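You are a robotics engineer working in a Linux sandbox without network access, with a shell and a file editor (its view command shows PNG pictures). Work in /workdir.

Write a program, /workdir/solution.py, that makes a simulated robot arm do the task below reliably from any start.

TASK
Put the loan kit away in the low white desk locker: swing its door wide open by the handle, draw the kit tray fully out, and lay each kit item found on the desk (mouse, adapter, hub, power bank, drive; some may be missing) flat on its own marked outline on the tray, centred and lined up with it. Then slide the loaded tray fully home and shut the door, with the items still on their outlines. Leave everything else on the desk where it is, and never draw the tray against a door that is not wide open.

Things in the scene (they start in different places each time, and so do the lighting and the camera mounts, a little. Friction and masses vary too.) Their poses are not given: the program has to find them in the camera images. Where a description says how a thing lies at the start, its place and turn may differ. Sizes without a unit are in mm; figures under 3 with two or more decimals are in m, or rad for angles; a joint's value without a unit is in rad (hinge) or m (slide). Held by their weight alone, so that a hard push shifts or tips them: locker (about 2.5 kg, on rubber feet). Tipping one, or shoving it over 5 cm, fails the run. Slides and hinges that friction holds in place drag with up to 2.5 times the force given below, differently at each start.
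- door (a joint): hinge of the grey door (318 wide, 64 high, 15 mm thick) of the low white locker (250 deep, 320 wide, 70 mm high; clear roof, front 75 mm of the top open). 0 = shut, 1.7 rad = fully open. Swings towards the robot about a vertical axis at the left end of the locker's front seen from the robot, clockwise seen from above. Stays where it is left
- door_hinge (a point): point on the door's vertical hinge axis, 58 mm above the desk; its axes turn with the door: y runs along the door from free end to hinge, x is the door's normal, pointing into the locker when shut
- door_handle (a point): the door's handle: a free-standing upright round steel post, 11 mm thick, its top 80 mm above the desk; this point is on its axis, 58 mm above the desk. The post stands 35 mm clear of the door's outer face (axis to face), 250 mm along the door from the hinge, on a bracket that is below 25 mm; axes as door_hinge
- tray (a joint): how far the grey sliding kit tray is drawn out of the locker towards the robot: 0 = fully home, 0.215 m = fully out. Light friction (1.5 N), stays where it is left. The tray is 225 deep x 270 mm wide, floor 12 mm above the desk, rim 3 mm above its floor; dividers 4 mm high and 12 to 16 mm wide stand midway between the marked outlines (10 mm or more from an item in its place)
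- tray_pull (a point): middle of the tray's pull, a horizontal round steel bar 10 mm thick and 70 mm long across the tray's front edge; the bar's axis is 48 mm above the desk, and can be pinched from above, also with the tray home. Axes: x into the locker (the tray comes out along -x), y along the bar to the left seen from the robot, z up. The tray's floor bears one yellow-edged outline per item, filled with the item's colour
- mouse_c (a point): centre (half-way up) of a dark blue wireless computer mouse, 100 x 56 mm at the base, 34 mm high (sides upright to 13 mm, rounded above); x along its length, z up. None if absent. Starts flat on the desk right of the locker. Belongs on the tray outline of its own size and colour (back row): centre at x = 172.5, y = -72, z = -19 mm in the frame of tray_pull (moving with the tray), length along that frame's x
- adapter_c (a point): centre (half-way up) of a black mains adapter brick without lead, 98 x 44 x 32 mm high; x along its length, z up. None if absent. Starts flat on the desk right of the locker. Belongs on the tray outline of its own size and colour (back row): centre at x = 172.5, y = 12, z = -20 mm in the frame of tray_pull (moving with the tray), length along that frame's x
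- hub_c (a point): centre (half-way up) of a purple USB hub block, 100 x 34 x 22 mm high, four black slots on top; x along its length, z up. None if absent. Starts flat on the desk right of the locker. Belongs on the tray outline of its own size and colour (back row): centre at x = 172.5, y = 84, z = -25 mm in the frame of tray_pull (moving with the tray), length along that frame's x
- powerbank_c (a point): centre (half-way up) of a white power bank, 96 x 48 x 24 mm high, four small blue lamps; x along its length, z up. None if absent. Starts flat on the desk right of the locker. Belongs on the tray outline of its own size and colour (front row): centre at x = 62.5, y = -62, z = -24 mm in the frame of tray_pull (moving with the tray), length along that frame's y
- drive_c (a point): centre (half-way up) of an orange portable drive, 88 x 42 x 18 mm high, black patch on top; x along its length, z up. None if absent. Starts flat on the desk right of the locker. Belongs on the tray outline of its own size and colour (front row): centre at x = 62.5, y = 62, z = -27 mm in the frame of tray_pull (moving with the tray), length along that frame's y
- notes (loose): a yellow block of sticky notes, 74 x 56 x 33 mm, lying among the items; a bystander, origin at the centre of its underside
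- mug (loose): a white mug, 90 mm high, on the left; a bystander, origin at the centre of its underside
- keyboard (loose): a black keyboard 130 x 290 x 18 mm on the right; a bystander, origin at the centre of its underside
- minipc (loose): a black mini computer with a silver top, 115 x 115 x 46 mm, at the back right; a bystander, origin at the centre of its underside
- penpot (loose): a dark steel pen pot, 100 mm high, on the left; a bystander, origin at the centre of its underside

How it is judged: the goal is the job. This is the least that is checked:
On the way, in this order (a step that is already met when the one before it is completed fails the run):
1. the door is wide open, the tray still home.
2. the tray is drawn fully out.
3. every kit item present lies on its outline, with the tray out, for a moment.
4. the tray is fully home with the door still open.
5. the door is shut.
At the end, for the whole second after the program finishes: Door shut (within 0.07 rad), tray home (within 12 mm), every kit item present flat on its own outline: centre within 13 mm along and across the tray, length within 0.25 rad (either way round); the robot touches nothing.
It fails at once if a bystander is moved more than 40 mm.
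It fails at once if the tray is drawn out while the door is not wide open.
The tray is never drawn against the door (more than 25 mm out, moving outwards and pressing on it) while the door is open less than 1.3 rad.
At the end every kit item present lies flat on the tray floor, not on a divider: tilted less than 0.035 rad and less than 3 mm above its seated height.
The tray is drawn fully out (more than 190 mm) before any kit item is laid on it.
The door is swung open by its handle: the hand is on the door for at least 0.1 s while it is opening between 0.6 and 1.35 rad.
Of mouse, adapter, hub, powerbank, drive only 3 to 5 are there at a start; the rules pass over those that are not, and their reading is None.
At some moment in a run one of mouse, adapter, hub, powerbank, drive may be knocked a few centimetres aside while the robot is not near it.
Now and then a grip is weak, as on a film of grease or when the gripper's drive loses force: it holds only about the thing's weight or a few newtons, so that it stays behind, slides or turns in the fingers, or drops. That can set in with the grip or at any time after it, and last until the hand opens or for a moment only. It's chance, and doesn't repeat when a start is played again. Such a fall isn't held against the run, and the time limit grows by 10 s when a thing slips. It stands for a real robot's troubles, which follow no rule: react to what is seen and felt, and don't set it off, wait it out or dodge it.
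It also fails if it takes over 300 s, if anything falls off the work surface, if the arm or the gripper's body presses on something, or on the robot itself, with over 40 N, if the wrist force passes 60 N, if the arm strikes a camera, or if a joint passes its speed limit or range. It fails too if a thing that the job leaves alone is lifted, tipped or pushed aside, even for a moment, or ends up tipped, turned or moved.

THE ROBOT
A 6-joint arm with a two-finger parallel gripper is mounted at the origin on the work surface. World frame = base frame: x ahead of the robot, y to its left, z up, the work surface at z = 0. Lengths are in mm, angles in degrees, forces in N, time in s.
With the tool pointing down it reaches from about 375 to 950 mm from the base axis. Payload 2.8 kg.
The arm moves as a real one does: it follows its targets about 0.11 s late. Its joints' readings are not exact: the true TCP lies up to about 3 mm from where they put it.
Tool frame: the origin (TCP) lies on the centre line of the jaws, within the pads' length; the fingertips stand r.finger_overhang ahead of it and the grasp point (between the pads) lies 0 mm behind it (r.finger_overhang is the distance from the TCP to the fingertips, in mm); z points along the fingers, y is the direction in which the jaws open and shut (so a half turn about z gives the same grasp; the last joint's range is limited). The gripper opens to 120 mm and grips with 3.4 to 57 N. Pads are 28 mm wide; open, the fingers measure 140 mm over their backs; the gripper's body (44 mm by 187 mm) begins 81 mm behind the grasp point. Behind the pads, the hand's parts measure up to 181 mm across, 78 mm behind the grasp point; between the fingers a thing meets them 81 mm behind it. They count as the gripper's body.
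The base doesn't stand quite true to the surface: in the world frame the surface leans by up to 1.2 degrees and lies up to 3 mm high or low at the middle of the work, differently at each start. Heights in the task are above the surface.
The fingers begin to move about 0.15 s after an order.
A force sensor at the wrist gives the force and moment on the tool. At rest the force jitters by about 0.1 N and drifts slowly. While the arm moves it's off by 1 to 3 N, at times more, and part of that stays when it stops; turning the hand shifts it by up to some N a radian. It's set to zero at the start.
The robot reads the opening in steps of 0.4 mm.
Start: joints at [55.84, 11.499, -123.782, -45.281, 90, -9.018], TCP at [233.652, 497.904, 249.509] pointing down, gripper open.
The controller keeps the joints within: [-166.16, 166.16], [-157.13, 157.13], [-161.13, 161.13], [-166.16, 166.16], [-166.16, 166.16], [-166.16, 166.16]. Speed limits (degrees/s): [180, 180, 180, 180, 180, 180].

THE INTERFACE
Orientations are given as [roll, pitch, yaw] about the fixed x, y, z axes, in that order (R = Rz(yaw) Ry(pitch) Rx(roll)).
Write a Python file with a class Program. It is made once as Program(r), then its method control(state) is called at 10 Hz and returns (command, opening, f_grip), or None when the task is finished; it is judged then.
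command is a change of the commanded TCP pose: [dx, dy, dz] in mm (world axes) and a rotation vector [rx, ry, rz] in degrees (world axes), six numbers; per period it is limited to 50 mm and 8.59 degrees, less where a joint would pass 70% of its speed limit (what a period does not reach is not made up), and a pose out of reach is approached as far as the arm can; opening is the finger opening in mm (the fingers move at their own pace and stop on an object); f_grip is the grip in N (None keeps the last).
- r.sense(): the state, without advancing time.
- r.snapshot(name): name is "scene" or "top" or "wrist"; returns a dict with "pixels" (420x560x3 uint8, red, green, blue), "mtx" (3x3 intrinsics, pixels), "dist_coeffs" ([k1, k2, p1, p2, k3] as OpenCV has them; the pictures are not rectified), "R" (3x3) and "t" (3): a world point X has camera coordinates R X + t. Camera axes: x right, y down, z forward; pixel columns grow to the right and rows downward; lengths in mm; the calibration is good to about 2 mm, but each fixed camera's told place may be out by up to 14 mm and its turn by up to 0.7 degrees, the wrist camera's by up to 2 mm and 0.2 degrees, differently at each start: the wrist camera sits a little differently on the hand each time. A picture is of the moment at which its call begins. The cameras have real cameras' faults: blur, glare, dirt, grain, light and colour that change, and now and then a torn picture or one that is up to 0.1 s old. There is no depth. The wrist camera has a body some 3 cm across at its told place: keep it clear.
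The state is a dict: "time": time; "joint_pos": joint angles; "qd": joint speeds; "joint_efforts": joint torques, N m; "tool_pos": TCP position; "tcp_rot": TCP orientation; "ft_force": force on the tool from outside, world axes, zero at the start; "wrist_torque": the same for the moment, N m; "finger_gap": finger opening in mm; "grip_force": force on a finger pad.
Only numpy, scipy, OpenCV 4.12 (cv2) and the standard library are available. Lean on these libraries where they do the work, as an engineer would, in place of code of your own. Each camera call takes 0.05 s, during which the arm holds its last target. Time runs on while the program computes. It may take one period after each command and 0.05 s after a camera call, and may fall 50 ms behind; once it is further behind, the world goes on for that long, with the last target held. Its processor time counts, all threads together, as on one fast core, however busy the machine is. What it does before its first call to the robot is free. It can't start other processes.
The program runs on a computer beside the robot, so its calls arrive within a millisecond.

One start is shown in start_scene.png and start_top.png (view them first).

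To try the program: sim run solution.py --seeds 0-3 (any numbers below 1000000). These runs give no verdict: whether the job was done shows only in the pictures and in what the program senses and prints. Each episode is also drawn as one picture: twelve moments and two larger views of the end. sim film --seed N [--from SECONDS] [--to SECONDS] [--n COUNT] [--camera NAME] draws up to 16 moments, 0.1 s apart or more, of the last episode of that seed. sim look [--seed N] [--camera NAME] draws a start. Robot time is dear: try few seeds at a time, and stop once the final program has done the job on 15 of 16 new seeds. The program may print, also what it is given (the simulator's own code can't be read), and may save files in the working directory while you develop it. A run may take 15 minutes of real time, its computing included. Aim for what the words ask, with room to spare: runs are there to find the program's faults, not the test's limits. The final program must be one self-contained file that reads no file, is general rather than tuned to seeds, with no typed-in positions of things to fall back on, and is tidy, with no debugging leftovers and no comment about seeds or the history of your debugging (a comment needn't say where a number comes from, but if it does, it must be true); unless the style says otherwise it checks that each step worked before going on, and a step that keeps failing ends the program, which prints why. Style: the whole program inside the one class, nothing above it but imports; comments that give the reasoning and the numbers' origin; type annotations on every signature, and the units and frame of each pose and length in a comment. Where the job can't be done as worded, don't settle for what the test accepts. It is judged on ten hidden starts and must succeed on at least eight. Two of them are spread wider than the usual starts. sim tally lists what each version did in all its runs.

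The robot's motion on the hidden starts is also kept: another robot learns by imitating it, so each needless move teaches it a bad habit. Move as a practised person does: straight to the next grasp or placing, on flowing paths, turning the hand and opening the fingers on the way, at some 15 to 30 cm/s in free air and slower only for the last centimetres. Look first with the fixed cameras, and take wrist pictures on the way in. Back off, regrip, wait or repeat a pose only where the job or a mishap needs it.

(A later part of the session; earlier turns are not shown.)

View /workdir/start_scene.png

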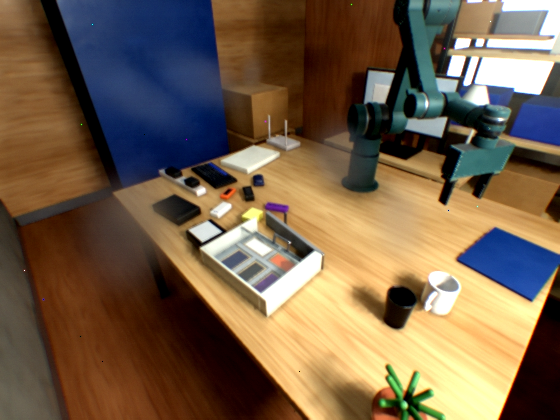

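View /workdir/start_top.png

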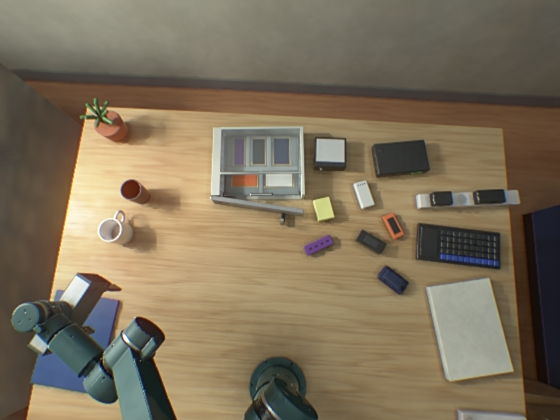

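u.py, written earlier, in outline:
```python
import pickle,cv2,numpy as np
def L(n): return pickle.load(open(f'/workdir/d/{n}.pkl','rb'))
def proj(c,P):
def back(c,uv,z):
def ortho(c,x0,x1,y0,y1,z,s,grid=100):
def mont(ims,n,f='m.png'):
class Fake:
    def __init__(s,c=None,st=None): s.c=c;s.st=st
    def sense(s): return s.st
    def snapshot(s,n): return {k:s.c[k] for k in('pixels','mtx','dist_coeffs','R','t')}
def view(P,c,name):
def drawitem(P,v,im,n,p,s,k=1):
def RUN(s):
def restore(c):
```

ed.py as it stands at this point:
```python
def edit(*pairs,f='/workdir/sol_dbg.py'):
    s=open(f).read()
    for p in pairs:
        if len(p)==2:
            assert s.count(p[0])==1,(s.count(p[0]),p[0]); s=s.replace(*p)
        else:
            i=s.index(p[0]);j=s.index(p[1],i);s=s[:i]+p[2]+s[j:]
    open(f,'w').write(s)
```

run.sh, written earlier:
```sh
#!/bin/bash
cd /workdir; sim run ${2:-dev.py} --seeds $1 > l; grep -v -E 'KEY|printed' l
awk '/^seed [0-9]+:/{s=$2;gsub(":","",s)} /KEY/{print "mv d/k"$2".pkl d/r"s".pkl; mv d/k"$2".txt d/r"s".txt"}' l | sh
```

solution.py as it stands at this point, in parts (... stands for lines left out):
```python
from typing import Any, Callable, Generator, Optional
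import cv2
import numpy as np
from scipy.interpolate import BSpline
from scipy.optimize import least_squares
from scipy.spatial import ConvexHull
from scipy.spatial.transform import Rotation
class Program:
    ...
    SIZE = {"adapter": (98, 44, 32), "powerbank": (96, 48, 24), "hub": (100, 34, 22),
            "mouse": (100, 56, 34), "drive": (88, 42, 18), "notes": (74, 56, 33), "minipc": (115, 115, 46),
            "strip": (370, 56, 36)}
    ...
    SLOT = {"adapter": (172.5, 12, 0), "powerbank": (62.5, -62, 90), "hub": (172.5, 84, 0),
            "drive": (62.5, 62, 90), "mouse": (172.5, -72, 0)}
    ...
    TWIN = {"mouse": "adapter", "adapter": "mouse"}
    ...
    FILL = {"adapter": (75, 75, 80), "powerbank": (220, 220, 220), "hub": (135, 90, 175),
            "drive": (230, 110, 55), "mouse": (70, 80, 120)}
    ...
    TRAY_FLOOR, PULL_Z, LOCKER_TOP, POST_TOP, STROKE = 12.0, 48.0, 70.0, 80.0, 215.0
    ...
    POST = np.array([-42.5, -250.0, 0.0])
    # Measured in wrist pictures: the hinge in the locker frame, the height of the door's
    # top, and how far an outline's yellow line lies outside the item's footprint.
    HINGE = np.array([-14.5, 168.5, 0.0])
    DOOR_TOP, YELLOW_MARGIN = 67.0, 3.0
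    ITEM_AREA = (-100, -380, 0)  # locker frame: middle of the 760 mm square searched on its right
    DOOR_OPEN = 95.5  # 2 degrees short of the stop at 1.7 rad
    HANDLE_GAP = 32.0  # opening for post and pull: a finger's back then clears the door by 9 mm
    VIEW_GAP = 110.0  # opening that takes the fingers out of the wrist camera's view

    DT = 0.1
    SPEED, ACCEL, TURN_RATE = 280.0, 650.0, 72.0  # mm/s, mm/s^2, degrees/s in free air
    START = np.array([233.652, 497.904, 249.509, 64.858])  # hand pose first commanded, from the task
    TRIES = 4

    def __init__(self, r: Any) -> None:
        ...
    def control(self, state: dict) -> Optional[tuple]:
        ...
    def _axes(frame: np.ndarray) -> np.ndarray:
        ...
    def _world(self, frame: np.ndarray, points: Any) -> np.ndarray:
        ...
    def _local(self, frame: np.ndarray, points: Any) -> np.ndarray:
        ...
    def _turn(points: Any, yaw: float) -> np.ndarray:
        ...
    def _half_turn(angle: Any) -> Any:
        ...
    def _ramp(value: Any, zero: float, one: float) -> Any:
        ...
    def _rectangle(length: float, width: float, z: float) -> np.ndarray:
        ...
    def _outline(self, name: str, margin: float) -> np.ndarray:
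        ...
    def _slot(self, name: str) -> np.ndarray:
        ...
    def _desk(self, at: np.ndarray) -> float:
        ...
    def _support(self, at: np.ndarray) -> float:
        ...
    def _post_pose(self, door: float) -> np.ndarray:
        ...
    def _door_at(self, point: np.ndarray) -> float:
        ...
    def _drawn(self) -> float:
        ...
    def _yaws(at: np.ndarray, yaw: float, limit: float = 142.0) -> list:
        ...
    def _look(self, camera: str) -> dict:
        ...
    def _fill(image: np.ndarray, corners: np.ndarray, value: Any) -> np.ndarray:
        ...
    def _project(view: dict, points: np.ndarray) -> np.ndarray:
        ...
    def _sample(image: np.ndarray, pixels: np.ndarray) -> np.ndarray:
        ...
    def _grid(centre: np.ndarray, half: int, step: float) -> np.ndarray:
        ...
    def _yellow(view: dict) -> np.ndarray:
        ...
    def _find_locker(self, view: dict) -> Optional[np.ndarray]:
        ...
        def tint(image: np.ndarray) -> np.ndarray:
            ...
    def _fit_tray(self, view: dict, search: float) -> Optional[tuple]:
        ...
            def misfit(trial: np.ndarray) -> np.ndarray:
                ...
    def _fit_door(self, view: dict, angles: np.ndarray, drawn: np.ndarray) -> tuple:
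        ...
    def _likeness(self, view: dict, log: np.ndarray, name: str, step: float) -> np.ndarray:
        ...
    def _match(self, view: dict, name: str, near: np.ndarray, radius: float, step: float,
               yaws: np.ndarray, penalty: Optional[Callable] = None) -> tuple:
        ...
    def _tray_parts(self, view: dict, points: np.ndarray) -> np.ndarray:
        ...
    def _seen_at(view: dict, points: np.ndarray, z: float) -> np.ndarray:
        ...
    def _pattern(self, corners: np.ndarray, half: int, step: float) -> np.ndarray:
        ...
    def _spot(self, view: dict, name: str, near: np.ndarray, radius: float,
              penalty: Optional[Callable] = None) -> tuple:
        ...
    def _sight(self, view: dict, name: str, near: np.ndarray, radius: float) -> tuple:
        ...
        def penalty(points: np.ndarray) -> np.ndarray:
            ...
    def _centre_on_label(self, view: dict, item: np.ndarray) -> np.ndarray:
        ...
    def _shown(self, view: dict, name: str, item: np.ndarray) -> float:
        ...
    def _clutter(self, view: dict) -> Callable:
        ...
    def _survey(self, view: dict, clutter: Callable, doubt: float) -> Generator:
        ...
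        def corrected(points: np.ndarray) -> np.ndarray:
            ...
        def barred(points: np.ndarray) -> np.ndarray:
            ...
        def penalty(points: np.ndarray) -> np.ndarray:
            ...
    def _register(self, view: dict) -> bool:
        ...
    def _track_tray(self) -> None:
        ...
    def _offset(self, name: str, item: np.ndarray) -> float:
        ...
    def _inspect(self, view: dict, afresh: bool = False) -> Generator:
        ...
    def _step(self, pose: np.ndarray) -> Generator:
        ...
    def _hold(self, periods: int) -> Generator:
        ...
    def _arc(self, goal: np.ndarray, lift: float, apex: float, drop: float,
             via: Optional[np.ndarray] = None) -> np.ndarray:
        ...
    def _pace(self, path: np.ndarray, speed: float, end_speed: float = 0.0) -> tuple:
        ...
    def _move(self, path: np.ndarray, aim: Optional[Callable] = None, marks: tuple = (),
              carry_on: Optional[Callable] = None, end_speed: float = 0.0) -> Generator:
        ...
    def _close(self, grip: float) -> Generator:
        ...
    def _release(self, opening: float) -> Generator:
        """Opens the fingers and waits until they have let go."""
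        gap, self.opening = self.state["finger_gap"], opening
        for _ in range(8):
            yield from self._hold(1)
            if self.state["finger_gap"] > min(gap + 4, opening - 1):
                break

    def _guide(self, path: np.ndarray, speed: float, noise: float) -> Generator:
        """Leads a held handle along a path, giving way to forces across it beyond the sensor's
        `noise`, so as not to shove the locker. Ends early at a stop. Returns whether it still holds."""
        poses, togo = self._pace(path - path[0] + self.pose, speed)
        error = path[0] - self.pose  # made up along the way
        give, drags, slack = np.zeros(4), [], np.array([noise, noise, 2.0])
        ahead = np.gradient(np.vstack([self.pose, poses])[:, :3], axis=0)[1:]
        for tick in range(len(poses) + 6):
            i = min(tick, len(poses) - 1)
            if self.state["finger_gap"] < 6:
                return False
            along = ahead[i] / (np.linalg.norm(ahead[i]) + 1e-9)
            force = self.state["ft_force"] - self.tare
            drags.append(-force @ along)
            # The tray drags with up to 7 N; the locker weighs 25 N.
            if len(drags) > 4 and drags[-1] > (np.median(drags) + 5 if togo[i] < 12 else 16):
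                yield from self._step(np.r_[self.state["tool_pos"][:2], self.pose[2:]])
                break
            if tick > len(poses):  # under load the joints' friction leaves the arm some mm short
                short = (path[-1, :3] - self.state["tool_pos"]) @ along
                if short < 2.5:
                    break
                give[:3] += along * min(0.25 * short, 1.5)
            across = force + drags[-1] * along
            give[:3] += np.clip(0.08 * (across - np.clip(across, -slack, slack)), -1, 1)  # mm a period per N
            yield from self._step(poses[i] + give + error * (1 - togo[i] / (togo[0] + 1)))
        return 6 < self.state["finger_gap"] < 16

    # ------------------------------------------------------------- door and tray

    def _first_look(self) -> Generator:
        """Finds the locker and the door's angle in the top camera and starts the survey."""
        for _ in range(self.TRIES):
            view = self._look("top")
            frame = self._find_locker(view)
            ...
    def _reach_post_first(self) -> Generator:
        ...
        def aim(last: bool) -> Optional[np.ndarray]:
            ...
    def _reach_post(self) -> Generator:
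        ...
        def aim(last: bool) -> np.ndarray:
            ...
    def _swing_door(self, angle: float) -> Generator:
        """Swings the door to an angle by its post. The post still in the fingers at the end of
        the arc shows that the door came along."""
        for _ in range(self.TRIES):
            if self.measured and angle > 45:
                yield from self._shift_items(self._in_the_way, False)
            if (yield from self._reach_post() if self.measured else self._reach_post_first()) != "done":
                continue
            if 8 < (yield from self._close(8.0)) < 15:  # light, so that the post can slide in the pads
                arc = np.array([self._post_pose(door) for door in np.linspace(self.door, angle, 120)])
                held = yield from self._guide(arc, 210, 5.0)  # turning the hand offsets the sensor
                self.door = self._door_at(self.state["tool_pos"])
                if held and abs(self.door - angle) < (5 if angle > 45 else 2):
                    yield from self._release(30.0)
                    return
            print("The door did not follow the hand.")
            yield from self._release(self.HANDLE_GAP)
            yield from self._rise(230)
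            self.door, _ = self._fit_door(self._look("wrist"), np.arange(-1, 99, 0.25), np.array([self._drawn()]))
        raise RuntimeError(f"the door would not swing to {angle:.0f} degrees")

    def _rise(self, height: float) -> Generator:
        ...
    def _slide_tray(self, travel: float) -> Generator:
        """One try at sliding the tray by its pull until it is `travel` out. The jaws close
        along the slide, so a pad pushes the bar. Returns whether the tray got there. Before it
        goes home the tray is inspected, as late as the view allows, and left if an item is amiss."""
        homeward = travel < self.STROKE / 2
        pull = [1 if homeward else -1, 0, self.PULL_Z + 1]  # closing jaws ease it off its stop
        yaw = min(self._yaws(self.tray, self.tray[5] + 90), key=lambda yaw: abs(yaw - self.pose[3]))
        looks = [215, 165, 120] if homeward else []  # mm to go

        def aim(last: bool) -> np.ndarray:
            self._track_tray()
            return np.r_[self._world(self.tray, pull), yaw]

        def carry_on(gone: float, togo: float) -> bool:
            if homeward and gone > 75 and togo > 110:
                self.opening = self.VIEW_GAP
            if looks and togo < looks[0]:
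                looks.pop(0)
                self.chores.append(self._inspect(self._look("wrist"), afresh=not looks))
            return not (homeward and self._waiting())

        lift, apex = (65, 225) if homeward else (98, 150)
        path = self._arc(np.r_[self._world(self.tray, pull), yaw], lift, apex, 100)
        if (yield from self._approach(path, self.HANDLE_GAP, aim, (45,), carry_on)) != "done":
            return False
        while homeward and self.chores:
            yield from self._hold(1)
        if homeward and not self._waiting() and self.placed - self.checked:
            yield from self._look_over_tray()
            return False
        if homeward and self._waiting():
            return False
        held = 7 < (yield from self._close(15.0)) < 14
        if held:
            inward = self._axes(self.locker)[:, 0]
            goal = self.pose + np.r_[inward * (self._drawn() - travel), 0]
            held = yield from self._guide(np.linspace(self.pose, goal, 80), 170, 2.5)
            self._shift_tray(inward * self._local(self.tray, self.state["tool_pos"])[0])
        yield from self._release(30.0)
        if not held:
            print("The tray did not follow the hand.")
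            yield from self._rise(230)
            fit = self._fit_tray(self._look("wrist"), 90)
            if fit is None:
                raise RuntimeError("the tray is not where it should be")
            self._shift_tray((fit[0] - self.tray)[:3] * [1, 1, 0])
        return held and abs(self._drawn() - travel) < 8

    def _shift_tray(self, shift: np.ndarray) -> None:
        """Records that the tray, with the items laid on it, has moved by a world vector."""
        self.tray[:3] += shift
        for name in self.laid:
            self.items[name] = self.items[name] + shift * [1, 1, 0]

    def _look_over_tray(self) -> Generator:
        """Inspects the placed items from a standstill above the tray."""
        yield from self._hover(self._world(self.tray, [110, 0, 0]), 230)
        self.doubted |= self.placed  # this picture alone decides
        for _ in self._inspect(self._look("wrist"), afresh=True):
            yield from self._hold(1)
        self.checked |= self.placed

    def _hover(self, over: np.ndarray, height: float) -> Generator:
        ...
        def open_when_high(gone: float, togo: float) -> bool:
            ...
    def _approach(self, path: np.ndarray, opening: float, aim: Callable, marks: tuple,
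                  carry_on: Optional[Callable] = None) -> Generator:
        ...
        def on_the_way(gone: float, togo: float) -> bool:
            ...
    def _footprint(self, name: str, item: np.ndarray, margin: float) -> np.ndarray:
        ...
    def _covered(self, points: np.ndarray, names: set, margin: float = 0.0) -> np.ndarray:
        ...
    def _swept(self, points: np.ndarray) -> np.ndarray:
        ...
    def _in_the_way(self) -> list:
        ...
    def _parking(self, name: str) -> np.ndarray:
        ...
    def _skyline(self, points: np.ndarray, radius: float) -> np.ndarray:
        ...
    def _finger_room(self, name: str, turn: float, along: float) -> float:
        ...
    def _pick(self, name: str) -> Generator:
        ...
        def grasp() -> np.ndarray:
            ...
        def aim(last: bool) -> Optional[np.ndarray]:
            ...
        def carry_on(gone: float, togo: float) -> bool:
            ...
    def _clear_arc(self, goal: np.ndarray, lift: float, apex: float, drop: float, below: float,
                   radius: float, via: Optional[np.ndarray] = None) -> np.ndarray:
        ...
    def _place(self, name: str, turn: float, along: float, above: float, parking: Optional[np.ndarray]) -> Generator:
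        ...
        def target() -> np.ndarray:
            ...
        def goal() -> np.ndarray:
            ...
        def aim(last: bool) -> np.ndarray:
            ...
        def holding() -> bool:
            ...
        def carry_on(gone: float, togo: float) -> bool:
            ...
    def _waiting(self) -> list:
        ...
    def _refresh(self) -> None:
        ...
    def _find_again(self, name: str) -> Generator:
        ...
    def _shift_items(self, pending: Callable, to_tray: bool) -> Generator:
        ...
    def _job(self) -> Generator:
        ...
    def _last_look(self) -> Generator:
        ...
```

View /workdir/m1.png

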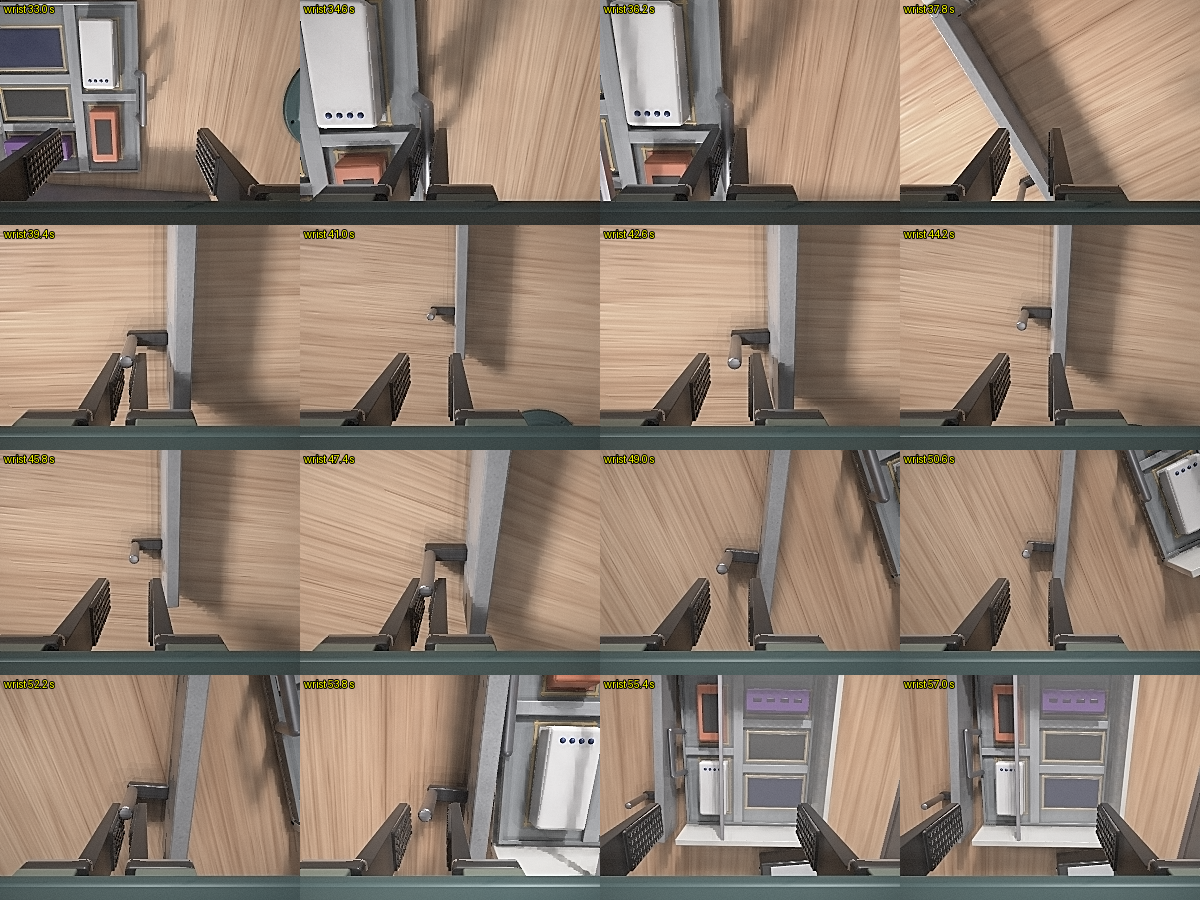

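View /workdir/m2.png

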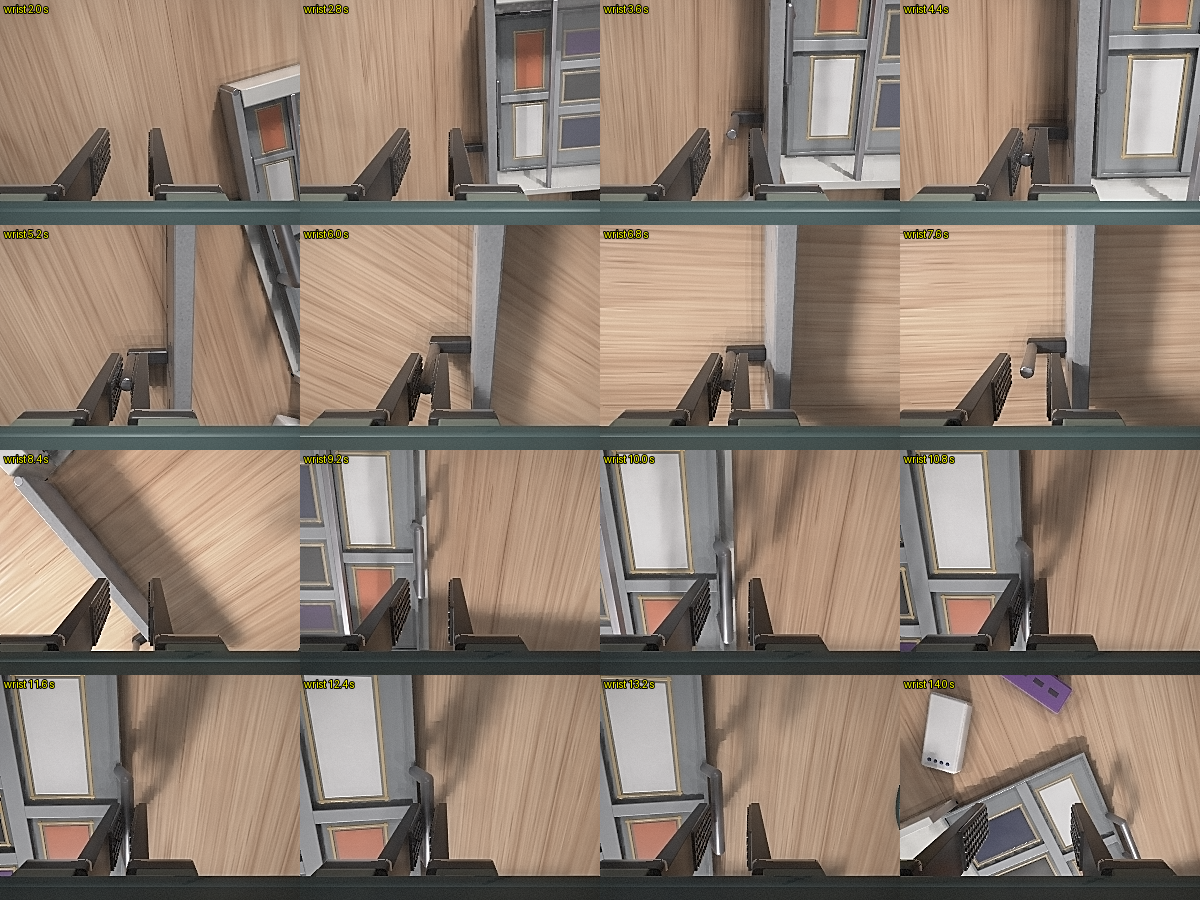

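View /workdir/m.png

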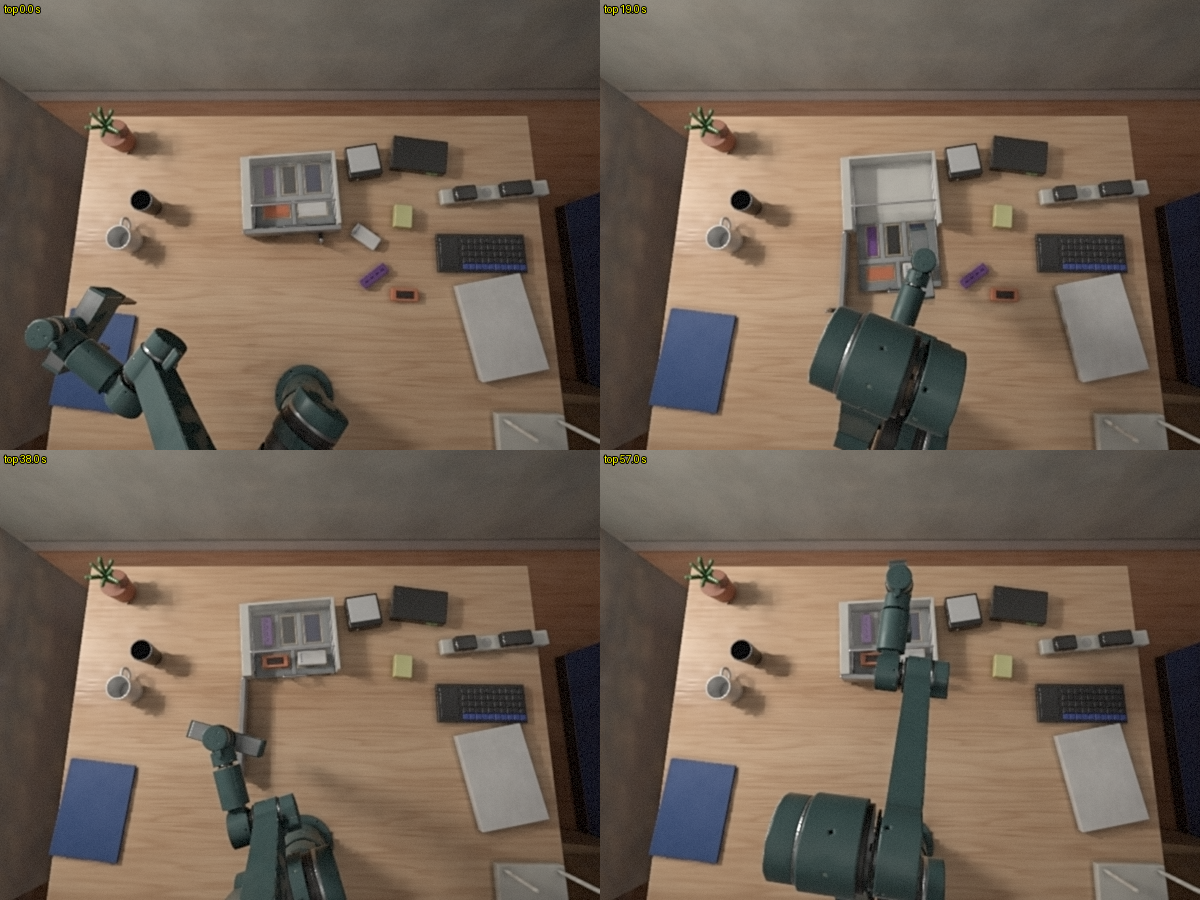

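```bash
cd /workdir && f(){ sim film --seed 131 --from $1 --to $2 --n $4 --camera $3 | awk '{print $2}'; }; python3 -c "
import cv2,sys,numpy as np
o=[]
for p in sys.argv[1:]:
    a=cv2.imread(p);o.append(np.hstack([cv2.resize(a[y:y+450,x:x+600][190:390,200:450],None,fx=1.8,fy=1.8) for y in(0,450) for x in(0,600)]))
cv2.imwrite('m1.png',np.vstack(o))" $(f 33.6 34.8 scene 4) $(f 35.2 36.4 scene 4); ./run.sh 131; grep -E "bar|guide|drawn|stop|door|post|track|place" d/r131.txt; cat > t13.py <<'E'
from u import *
import sys
np.set_printoptions(precision=1,suppress=True)
s=sys.argv[1];t0=[float(l.split()[0]) for l in open(f'd/r{s}.txt') if ' bar ' in l][1]
for st,p,o in L(f'r{s}')['L']:
    if t0-.9<st['time']<t0+2.3:print(f"{st['time']:.1f}",p[:3],st['tool_pos']-p[:3],st['ft_force'],round(st['finger_gap'],1),st['tcp_rot'][:2])
E
python3 t13.py 131
```

View /workdir/m1.png

```text
seed 131: ran (53.48 s, 0.63 s of it while the program computed)
  peaks (forces smoothed over 0.04 s; joint_speed as a share of its limit): {'wrist_N': 18.43, 'joint_speed': 0.52}
    The door did not follow the hand.
    The door did not follow the hand.
    The door did not follow the hand.
    The door did not follow the hand.
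    Stopped: the door would not swing to 0 degrees
seed 131 drawn, picture: /workdir/pics/film_168_131.png
1 run
4.5 #6 post [0.4 0.5 0.3] [ 0.1 -0.2  0.4]
7.2 #6 guide [ 0.   0.  -1.7  0. ] 0.93 2.58 10.64
7.2 #6 door now 95.53 [ 4.8 -1.2  1.3]
9.2 #7 track [ 3.7 -3.4  0.6] [-0.2  0.   0.4] 90
10.2 #7 bar [ 1.   1.  -1.6] [0.1 0.1 0.3]
12.6 #7 guide [-6.6  2.1 -0.2  0. ] 3.98 6.93 9.54
12.6 #7 drawn 213.32 [4.7 4.  0.8]
17.0 #12 track [ 0.2 -0.5  1.9] [-0.3 -0.  -0.2] 40
18.1 #12 place powerbank done -0.87 [-1.4  0.8  3.2] [ 0.5 -0.2  1.6] 48.08
22.8 #19 track [2.1 1.2 2. ] [-0.2  1.6  0.5] 94
24.1 #19 place hub done -2.29 [-1.1  0.3  2.3] [ 0.2 -0.   1.2] 33.76
29.9 #26 track [ 1.3  0.4 -1. ] [-1.1  0.1  0.1] 65
31.2 #26 place drive done -2.42 [-1.   0.5  0.7] [ 0.1 -0.   1.1] 41.84
33.2 #31 track [1.  0.8 1.9] [ 0.2 -0.  -0. ] 42
34.2 #31 bar [-3.2  0.8  2.1] [0.1 0.9 0.3]
36.1 #31 guide [0.  0.3 1.8 0. ] 3.55 4.38 9.54
36.1 #31 drawn 0.86 [ -3.3   0.2 -17.4]
37.8 #32 door (95.53 91.28)
38.1 #33 door (95.53 91.28 97.03)
41.5 #35 door (97.50 98.25)
41.6 #36 door (97.50 98.25 98.00)
42.8 #36 post [ 0.6  0.1 -1.3] [2.4 0.4 0.4]
43.0 #36 door now 96.77 [-0.7 -0.5 -1.2]
45.0 #38 door (97.75 98.00)
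45.3 #39 door (97.75 98.00 98.50)
46.4 #39 post [ 1.5  0.7 -2.3] [2.8 0.9 0.4]
46.6 #39 door now 97.13 [-2.7  0.7  1.8]
48.7 #41 door (98.00 98.25)
48.9 #42 door (98.00 98.25 98.25)
50.1 #42 post [-0.5  0.4 -0.8] [1.9 0.9 0.2]
50.3 #42 door now 97.71 [-2.1  3.1  3.1]
33.3 [327.4  14.7  78.6] [ 1.7  2.2 29.6] [-1.4  2.1  1.5] 38.9 [172.7   1. ]
33.4 [327.5  14.7  68.6] [ 2.7  1.2 25.6] [-0.9  2.3  0.3] 33.0 [172.4   1. ]
33.5 [327.5  14.7  60.9] [ 3.   0.9 20. ] [0.6 0.8 1.1] 31.9 [172.2   1. ]
33.6 [327.5  14.7  55. ] [ 3.2  0.8 15.5] [0.6 0.8 0.2] 31.9 [172.2   1. ]
33.7 [327.5  14.7  50.4] [ 3.1  0.8 12.1] [-0.1  1.1  1.1] 31.9 [172.3   1. ]
33.8 [327.5  14.7  48.2] [3.2 0.8 8.2] [0.1 0.3 0.6] 31.9 [172.4   0.9]
33.9 [327.5  14.7  48.2] [3.1 0.8 3.5] [-0.9  0.7 -0.8] 31.9 [172.6   0.9]
34.0 [327.5  14.7  48.2] [2.7 0.8 1.1] [-0.9  0.7 -0.1] 31.9 [172.6   0.9]
34.1 [327.5  14.7  48.2] [1.7 1.1 0.6] [-0.4  0.7  0.2] 25.7 [172.6   0.9]
34.2 [330.6  15.   48.3] [-2.9  0.6  0.2] [-3.2  0.8  2.1] 9.5 [172.4   0.8]
34.3 [339.5  16.   48.4] [-11.6  -0.3   0.2] [-4.5  2.   2.5] 9.5 [172.6   0.8]
34.4 [354.2  17.5  48.4] [-22.7  -1.6   0.4] [-5.5  3.4  1.6] 9.5 [173.6   0.7]
34.5 [370.4  19.2  48.6] [-29.6  -2.5   0.6] [-5.1  3.3  3.7] 9.5 [176.1   0.6]
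34.6 [386.7  20.8  48.8] [-37.8  -3.5  -2.7] [-5.2  2.3  3.9] 9.5 [178.3   0.6]
34.7 [403.   22.5  49.3] [-39.3  -4.   -3.9] [-4.8  3.7  6.4] 9.5 [179.1   0.6]
34.8 [419.2  24.3  49.7] [-38.3  -4.3  -3.6] [-5.6  4.3  6.4] 9.5 [179.5   0.6]
34.9 [435.5  26.1  50. ] [-37.6  -4.6  -3.1] [-5.6  4.5  5.6] 9.5 [179.6   0.5]
35.0 [451.8  27.7  50.6] [-37.2  -4.8  -3.1] [-5.2  2.4  8.9] 9.5 [179.7   0.5]
35.1 [468.   29.5  51.4] [-36.6  -5.1  -3.2] [-4.7  3.9 10.7] 9.5 [179.9   0.4]
35.2 [484.3  31.1  52.3] [-36.5  -5.3  -3.7] [-5.4  2.3 12.6] 9.5 [179.9   0.4]
35.3 [499.   32.6  53. ] [-35.5  -5.5  -4.3] [-4.6  2.3  9.5] 9.5 [179.8   0.4]
35.4 [510.4  33.8  53.3] [-31.7  -5.3  -4.6] [-5.5  2.3  4.9] 9.5 [179.6   0.4]
35.5 [519.3  34.7  53.5] [-26.7  -5.   -4.8] [-3.3  0.9  3.6] 9.5 [179.5   0.3]
35.6 [526.3  35.4  53.5] [-22.8  -4.8  -4.7] [-4.2  0.3 -0.5] 9.5 [179.4   0.3]
35.7 [531.7  35.9  53. ] [-19.3  -4.5  -4.2] [-3.3 -2.9 -8.6] 9.5 [179.2   0.2]
35.8 [535.3  36.1  52. ] [-15.6  -3.7  -3. ] [ -4.3  -4.  -18.1] 9.5 [179.1   0.2]
35.9 [537.3  36.3  51. ] [-10.9  -0.5  -0.8] [ -4.6   3.3 -16.7] 9.5 [179.4   0.6]
36.0 [537.3  36.3  50. ] [-3.8 -0.7  1.5] [ -2.    0.  -16.8] 9.5 [179.9   0.4]
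36.1 [537.3  36.3  50. ] [-1.9 -0.1  0.3] [ -3.3   0.2 -17.4] 9.5 [179.8   0.4]
36.2 [537.3  36.3  50. ] [-2.1 -0.1 -1.1] [ -5.1  -0.5 -15. ] 9.5 [179.7   0.4]
36.3 [537.3  36.3  53.3] [ 1.4  0.1 -1.7] [-1.9  2.1 -0.7] 15.8 [-179.8    0.4]
36.4 [537.3  36.3  62.8] [  3.5  -0.1 -10.4] [-1.8  0.7 -0.2] 28.3 [-179.5    0.3]
```

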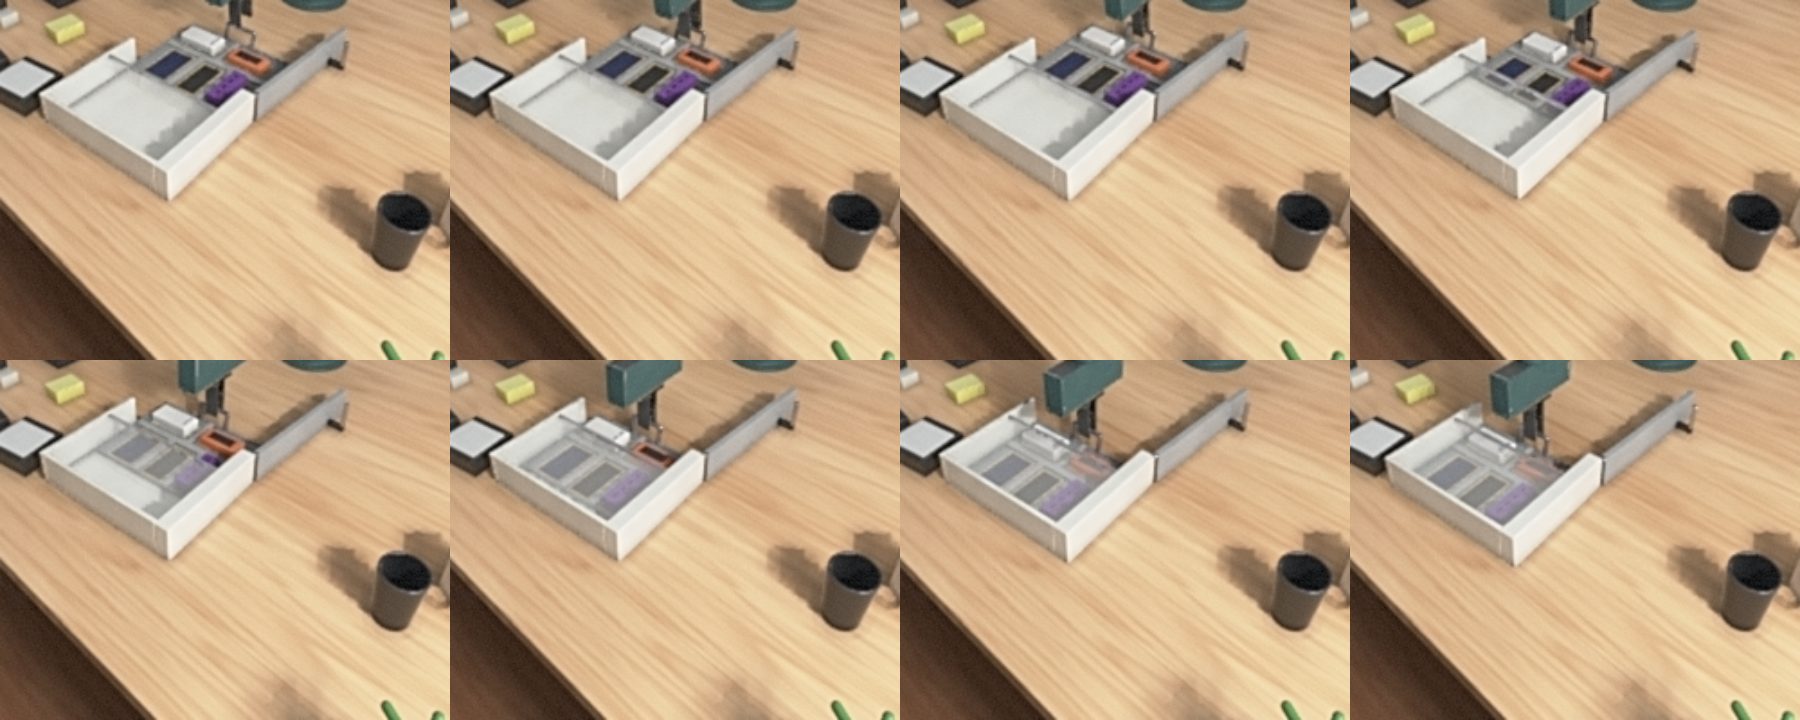

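```bash
cd /workdir && cp solution.py v16.py; cat > e.py <<'E'
from ed import edit
edit(('''    def _guide(self''','''    # ------------------------------------------------------------- door and tray''',
'''    def _guide(self, path: np.ndarray, speed: float, noise: float, beyond: float = 0.0) -> Generator:
        """Leads a held handle along a path, giving way to forces across it beyond the sensor's
        `noise`, so as not to shove the locker. Ends at a stop, for which it feels up to `beyond`
        mm past the path's end. Returns whether it still holds."""
        poses, togo = self._pace(path - path[0] + self.pose, speed)
        error = path[0] - self.pose  # made up along the way
        give, drags = np.zeros(4), []
        ahead = np.gradient(np.vstack([self.pose, poses])[:, :3], axis=0)[1:]
        for tick in range(len(poses) + 6 + int(beyond)):
            i = min(tick, len(poses) - 1)
            if self.state["finger_gap"] < 6:
                return False
            along = ahead[i] / (np.linalg.norm(ahead[i]) + 1e-9)
            force = self.state["ft_force"] - self.tare
            drags.append(-force @ along)
            # The tray drags with up to 7 N; the locker weighs 25 N. A stop may also part the fingers.
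            parted = togo[i] < 12 and self.state["finger_gap"] > 12.5
            if parted or (len(drags) > 4 and drags[-1] > (np.median(drags) + 4 if togo[i] < 12 else 16)):
                self._dbg("stop", togo[i], drags[-4:], parted)
                yield from self._step(np.r_[self.state["tool_pos"][:2], self.pose[2:]])
                break
            if tick >= len(poses):  # under load the joints' friction leaves the arm some mm short
                short = (path[-1, :3] - self.state["tool_pos"]) @ along + beyond
                if short < 2.5:
                    break
                give[:3] += along * min(0.25 * short, 1.2)
            # Lifting would unload the locker's feet, so the hand gives way downwards sooner than upwards.
            across = force + drags[-1] * along
            excess = across - np.clip(across, [-noise, -noise, -1.0], [noise, noise, 5.0])
            give[:3] += np.clip(0.08 * excess, -1, 1)  # mm a period per N
            yield from self._step(poses[i] + give + error * (1 - togo[i] / (togo[0] + 1)))
        self._dbg("guide", give, np.median(drags), max(drags), self.state["finger_gap"])
        return 6 < self.state["finger_gap"] < 20

'''),
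('''    VIEW_GAP =''','''    HANDLE_GRIP = 5.0  # so light that a handle slides in the pads sooner than lift the locker
    VIEW_GAP ='''),
('''self._close(8.0)) < 15:  # light, so that the post can slide in the pads''','''self._close(self.HANDLE_GRIP)) < 15:'''),
('self._close(15.0))','self._close(self.HANDLE_GRIP))'),
('''goal, 80), 170, 2.5)
            self._shift_tray(inward * self._local(self.tray, self.state["tool_pos"])[0])
            self._dbg("drawn", self._drawn(), self.state["ft_force"])
''','''goal, 80), 170, 2.5, 18.0 * homeward)
            self._shift_tray(inward * self._local(self.tray, self.state["tool_pos"])[0])
            self._dbg("drawn", self._drawn(), self.state["ft_force"])
            if held and self._drawn() < -3:  # more than the arm's error: the locker has moved
                self._shift_locker(0.0)
'''),
('''    def _look_over_tray(''','''    def _shift_locker(self, drawn: float) -> None:
        """Records that the locker has moved along the slide, so that the tray is `drawn` out."""
        self.locker[:3] += self._axes(self.locker)[:, 0] * (drawn - self._drawn())

    def _look_over_tray('''))
E
python3 e.py; ./run.sh 131; grep -E "bar|guide|drawn|stop|door|post" d/r131.txt; python3 t13.py 131
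cat > t14.py <<'E'
from u import *
for s in (112,900,902,24,105,104,15,22,10,8,11,12,13,14,23,131):
    V=RUN(s)['V'];P,v=restore(V[-3]);P.measured=True;P._register(v);print(s,P._fit_door(v,np.arange(-1,12,.25),np.arange(-4,30.)),end='; ')
E
python3 t14.py
```

```text
seed 131: ran (49.6 s, 0.9 s of it while the program computed)
  peaks (forces smoothed over 0.04 s; joint_speed as a share of its limit): {'wrist_N': 11.54, 'joint_speed': 0.51}
    The powerbank slipped from the fingers.
    Put away: drive, hub, powerbank.
seed 131 drawn, picture: /workdir/pics/film_169_131.png
1 run
4.4 #6 post [-0.5  0.1  0.6] [ 0.1 -0.4  0.4]
7.0 #6 guide [ 0.   0.  -2.9  0. ] 0.28 3.21 10.64
7.0 #6 door now 95.09 [0.7 0.2 1.9]
10.1 #7 bar [ 1.5  1.3 -1.7] [0.1 0.2 0.2]
12.5 #7 guide [-6.7  1.6 -1.4  0. ] 3.83 7.25 9.91
12.5 #7 drawn 213.71 [3.3 5.4 2.4]
37.3 #35 bar [-2.3  1.   1.6] [-0.4  0.8  0.2]
39.5 #35 stop 0.00 (2.47 1.89 4.93 9.09) False
39.6 #35 guide [ 4.8  0.4 -0.2  0. ] 2.24 9.09 11.74
39.6 #35 drawn -2.15 [-10.7  -2.8   5.3]
41.4 #36 door (95.09 95.59)
41.6 #37 door (95.09 95.59 95.84)
42.7 #37 post [0.  0.2 0.6] [1.6 0.6 1. ]
45.7 #37 guide [ 3.1 -1.3  0.6  0. ] -0.46 2.65 10.64
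45.7 #37 door now 0.15 [-0.6 -3.5 -8.5]
36.4 [327.2  15.8  78.1] [ 0.9  2.3 28.5] [-1.4  2.4  1.6] 38.9 [172.6   1.1]
36.5 [327.2  15.8  68.3] [ 1.5  1.4 24.8] [-0.1  1.3 -0.3] 33.0 [172.2   1. ]
36.6 [327.1  15.8  60.8] [ 1.6  1.1 19.5] [ 0.8 -0.4 -1.7] 31.9 [172.   1.]
36.7 [327.1  15.8  54.9] [ 1.6  1.  15.2] [-0.4  1.   0.4] 31.9 [171.9   1. ]
36.8 [327.1  15.8  50.4] [ 1.8  1.  11.9] [0.2 1.2 0. ] 31.9 [172.   1.]
36.9 [327.1  15.8  48.3] [1.8 1.  8. ] [-0.4  1.5  0.1] 31.9 [172.2   1. ]
37.0 [327.1  15.8  48.3] [1.6 1.  3.4] [-2.1  0.9 -0.6] 31.9 [172.3   0.9]
37.1 [327.1  15.8  48.3] [1.8 0.9 1.1] [-0.3  0.9 -0.5] 31.9 [172.4   0.9]
37.2 [327.1  15.8  48.3] [1.2 1.  0.6] [-0.9  1.   0.1] 25.7 [172.4   0.8]
37.3 [330.2  16.1  48.3] [-3.5  0.5  0.2] [-2.3  1.   1.6] 9.9 [172.2   0.8]
37.4 [339.2  17.1  48.3] [-12.1  -0.4   0.4] [-4.3  1.3  2.8] 9.9 [172.4   0.7]
37.5 [354.   18.6  48.3] [-22.7  -1.7   0.7] [-5.8  3.5  4.3] 9.9 [173.5   0.7]
37.6 [370.4  20.4  48.3] [-29.2  -2.6   1.2] [-5.8  4.6  4.5] 9.9 [176.2   0.5]
37.7 [386.7  22.   48.3] [-37.6  -3.7  -2.1] [-5.2  2.4  2.8] 9.9 [178.3   0.5]
37.8 [403.   23.9  48.3] [-39.6  -4.4  -3.2] [-5.   5.9  5.1] 9.9 [179.1   0.5]
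37.9 [419.4  25.7  48.4] [-38.5  -4.7  -2.9] [-5.1  4.8  5.7] 9.9 [179.4   0.5]
38.0 [435.7  27.4  48.9] [-37.7  -5.   -2.7] [-4.8  3.9 10.1] 9.9 [179.6   0.4]
38.1 [452.1  29.1  49.3] [-37.4  -5.4  -2.9] [-3.3  2.6  9.5] 9.9 [179.7   0.3]
38.2 [468.4  30.7  49.5] [-37.5  -5.9  -3.1] [-4.  -0.2  7.2] 9.9 [179.7   0.2]
38.3 [484.7  32.4  49.8] [-37.8  -6.2  -3.4] [-4.3  1.3  8. ] 9.9 [179.6   0.2]
38.4 [499.6  33.9  50.1] [-36.4  -6.4  -3.7] [-3.  -0.7  7.8] 9.9 [179.6   0.2]
38.5 [511.1  35.1  50.2] [-31.9  -6.2  -3.9] [-4.   0.3  6.3] 9.9 [179.6   0.2]
38.6 [520.1  36.   50.2] [-26.5  -5.9  -3.9] [-4.5 -1.2  4.9] 9.9 [179.6   0.2]
38.7 [527.1  36.7  50.2] [-22.5  -5.7  -3.9] [-3.9 -2.2 -0.3] 9.9 [179.5   0.1]
38.8 [532.6  37.1  49.9] [-18.8  -5.3  -3.4] [-4.  -2.7 -5.9] 9.9 [179.3   0.1]
38.9 [536.2  37.5  49.5] [-14.9  -4.3  -2.1] [-3.2 -2.3 -6.3] 9.9 [179.4   0.1]
39.0 [538.2  37.5  48.9] [-10.8  -3.7  -1.2] [-4.3 -4.  -9.9] 9.9 [179.5   0.1]
39.1 [539.4  37.5  48.4] [-7.  -3.  -0.5] [-3.7 -3.1 -7.2] 9.9 [179.6   0.1]
39.2 [540.6  37.5  48.1] [-5.2 -2.8 -0.2] [-4.1 -3.7 -5.4] 9.9 [179.7   0.1]
39.3 [541.8  37.5  48. ] [-4.6 -2.6 -0.1] [-3.6 -3.2 -3.4] 9.9 [179.8   0.1]
39.4 [543.   37.6  48. ] [-4.3 -2.6 -0.2] [-6.7 -2.4 -0.1] 9.9 [179.9   0.1]
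39.5 [539.1  35.   48. ] [ 0.   0.  -0.3] [-10.8  -2.8   5.1] 10.6 [179.8   0.1]
112 (0.5, 2.0); 900 (0.75, 2.0); 902 (0.25, 1.0); 24 (0.5, 2.0); 105 (0.25, 1.0); 104 (0.5, 2.0); 15 (0.75, 3.0); 22 (0.5, 2.0); 10 (1.0, 3.0); 8 (0.25, 1.0); 11 (1.0, 1.0); 12 (1.5, 5.0); 13 (0.25, 1.0); 14 (0.25, 1.0); 23 (0.25, 2.0); 131 (0.5, 1.0);
```

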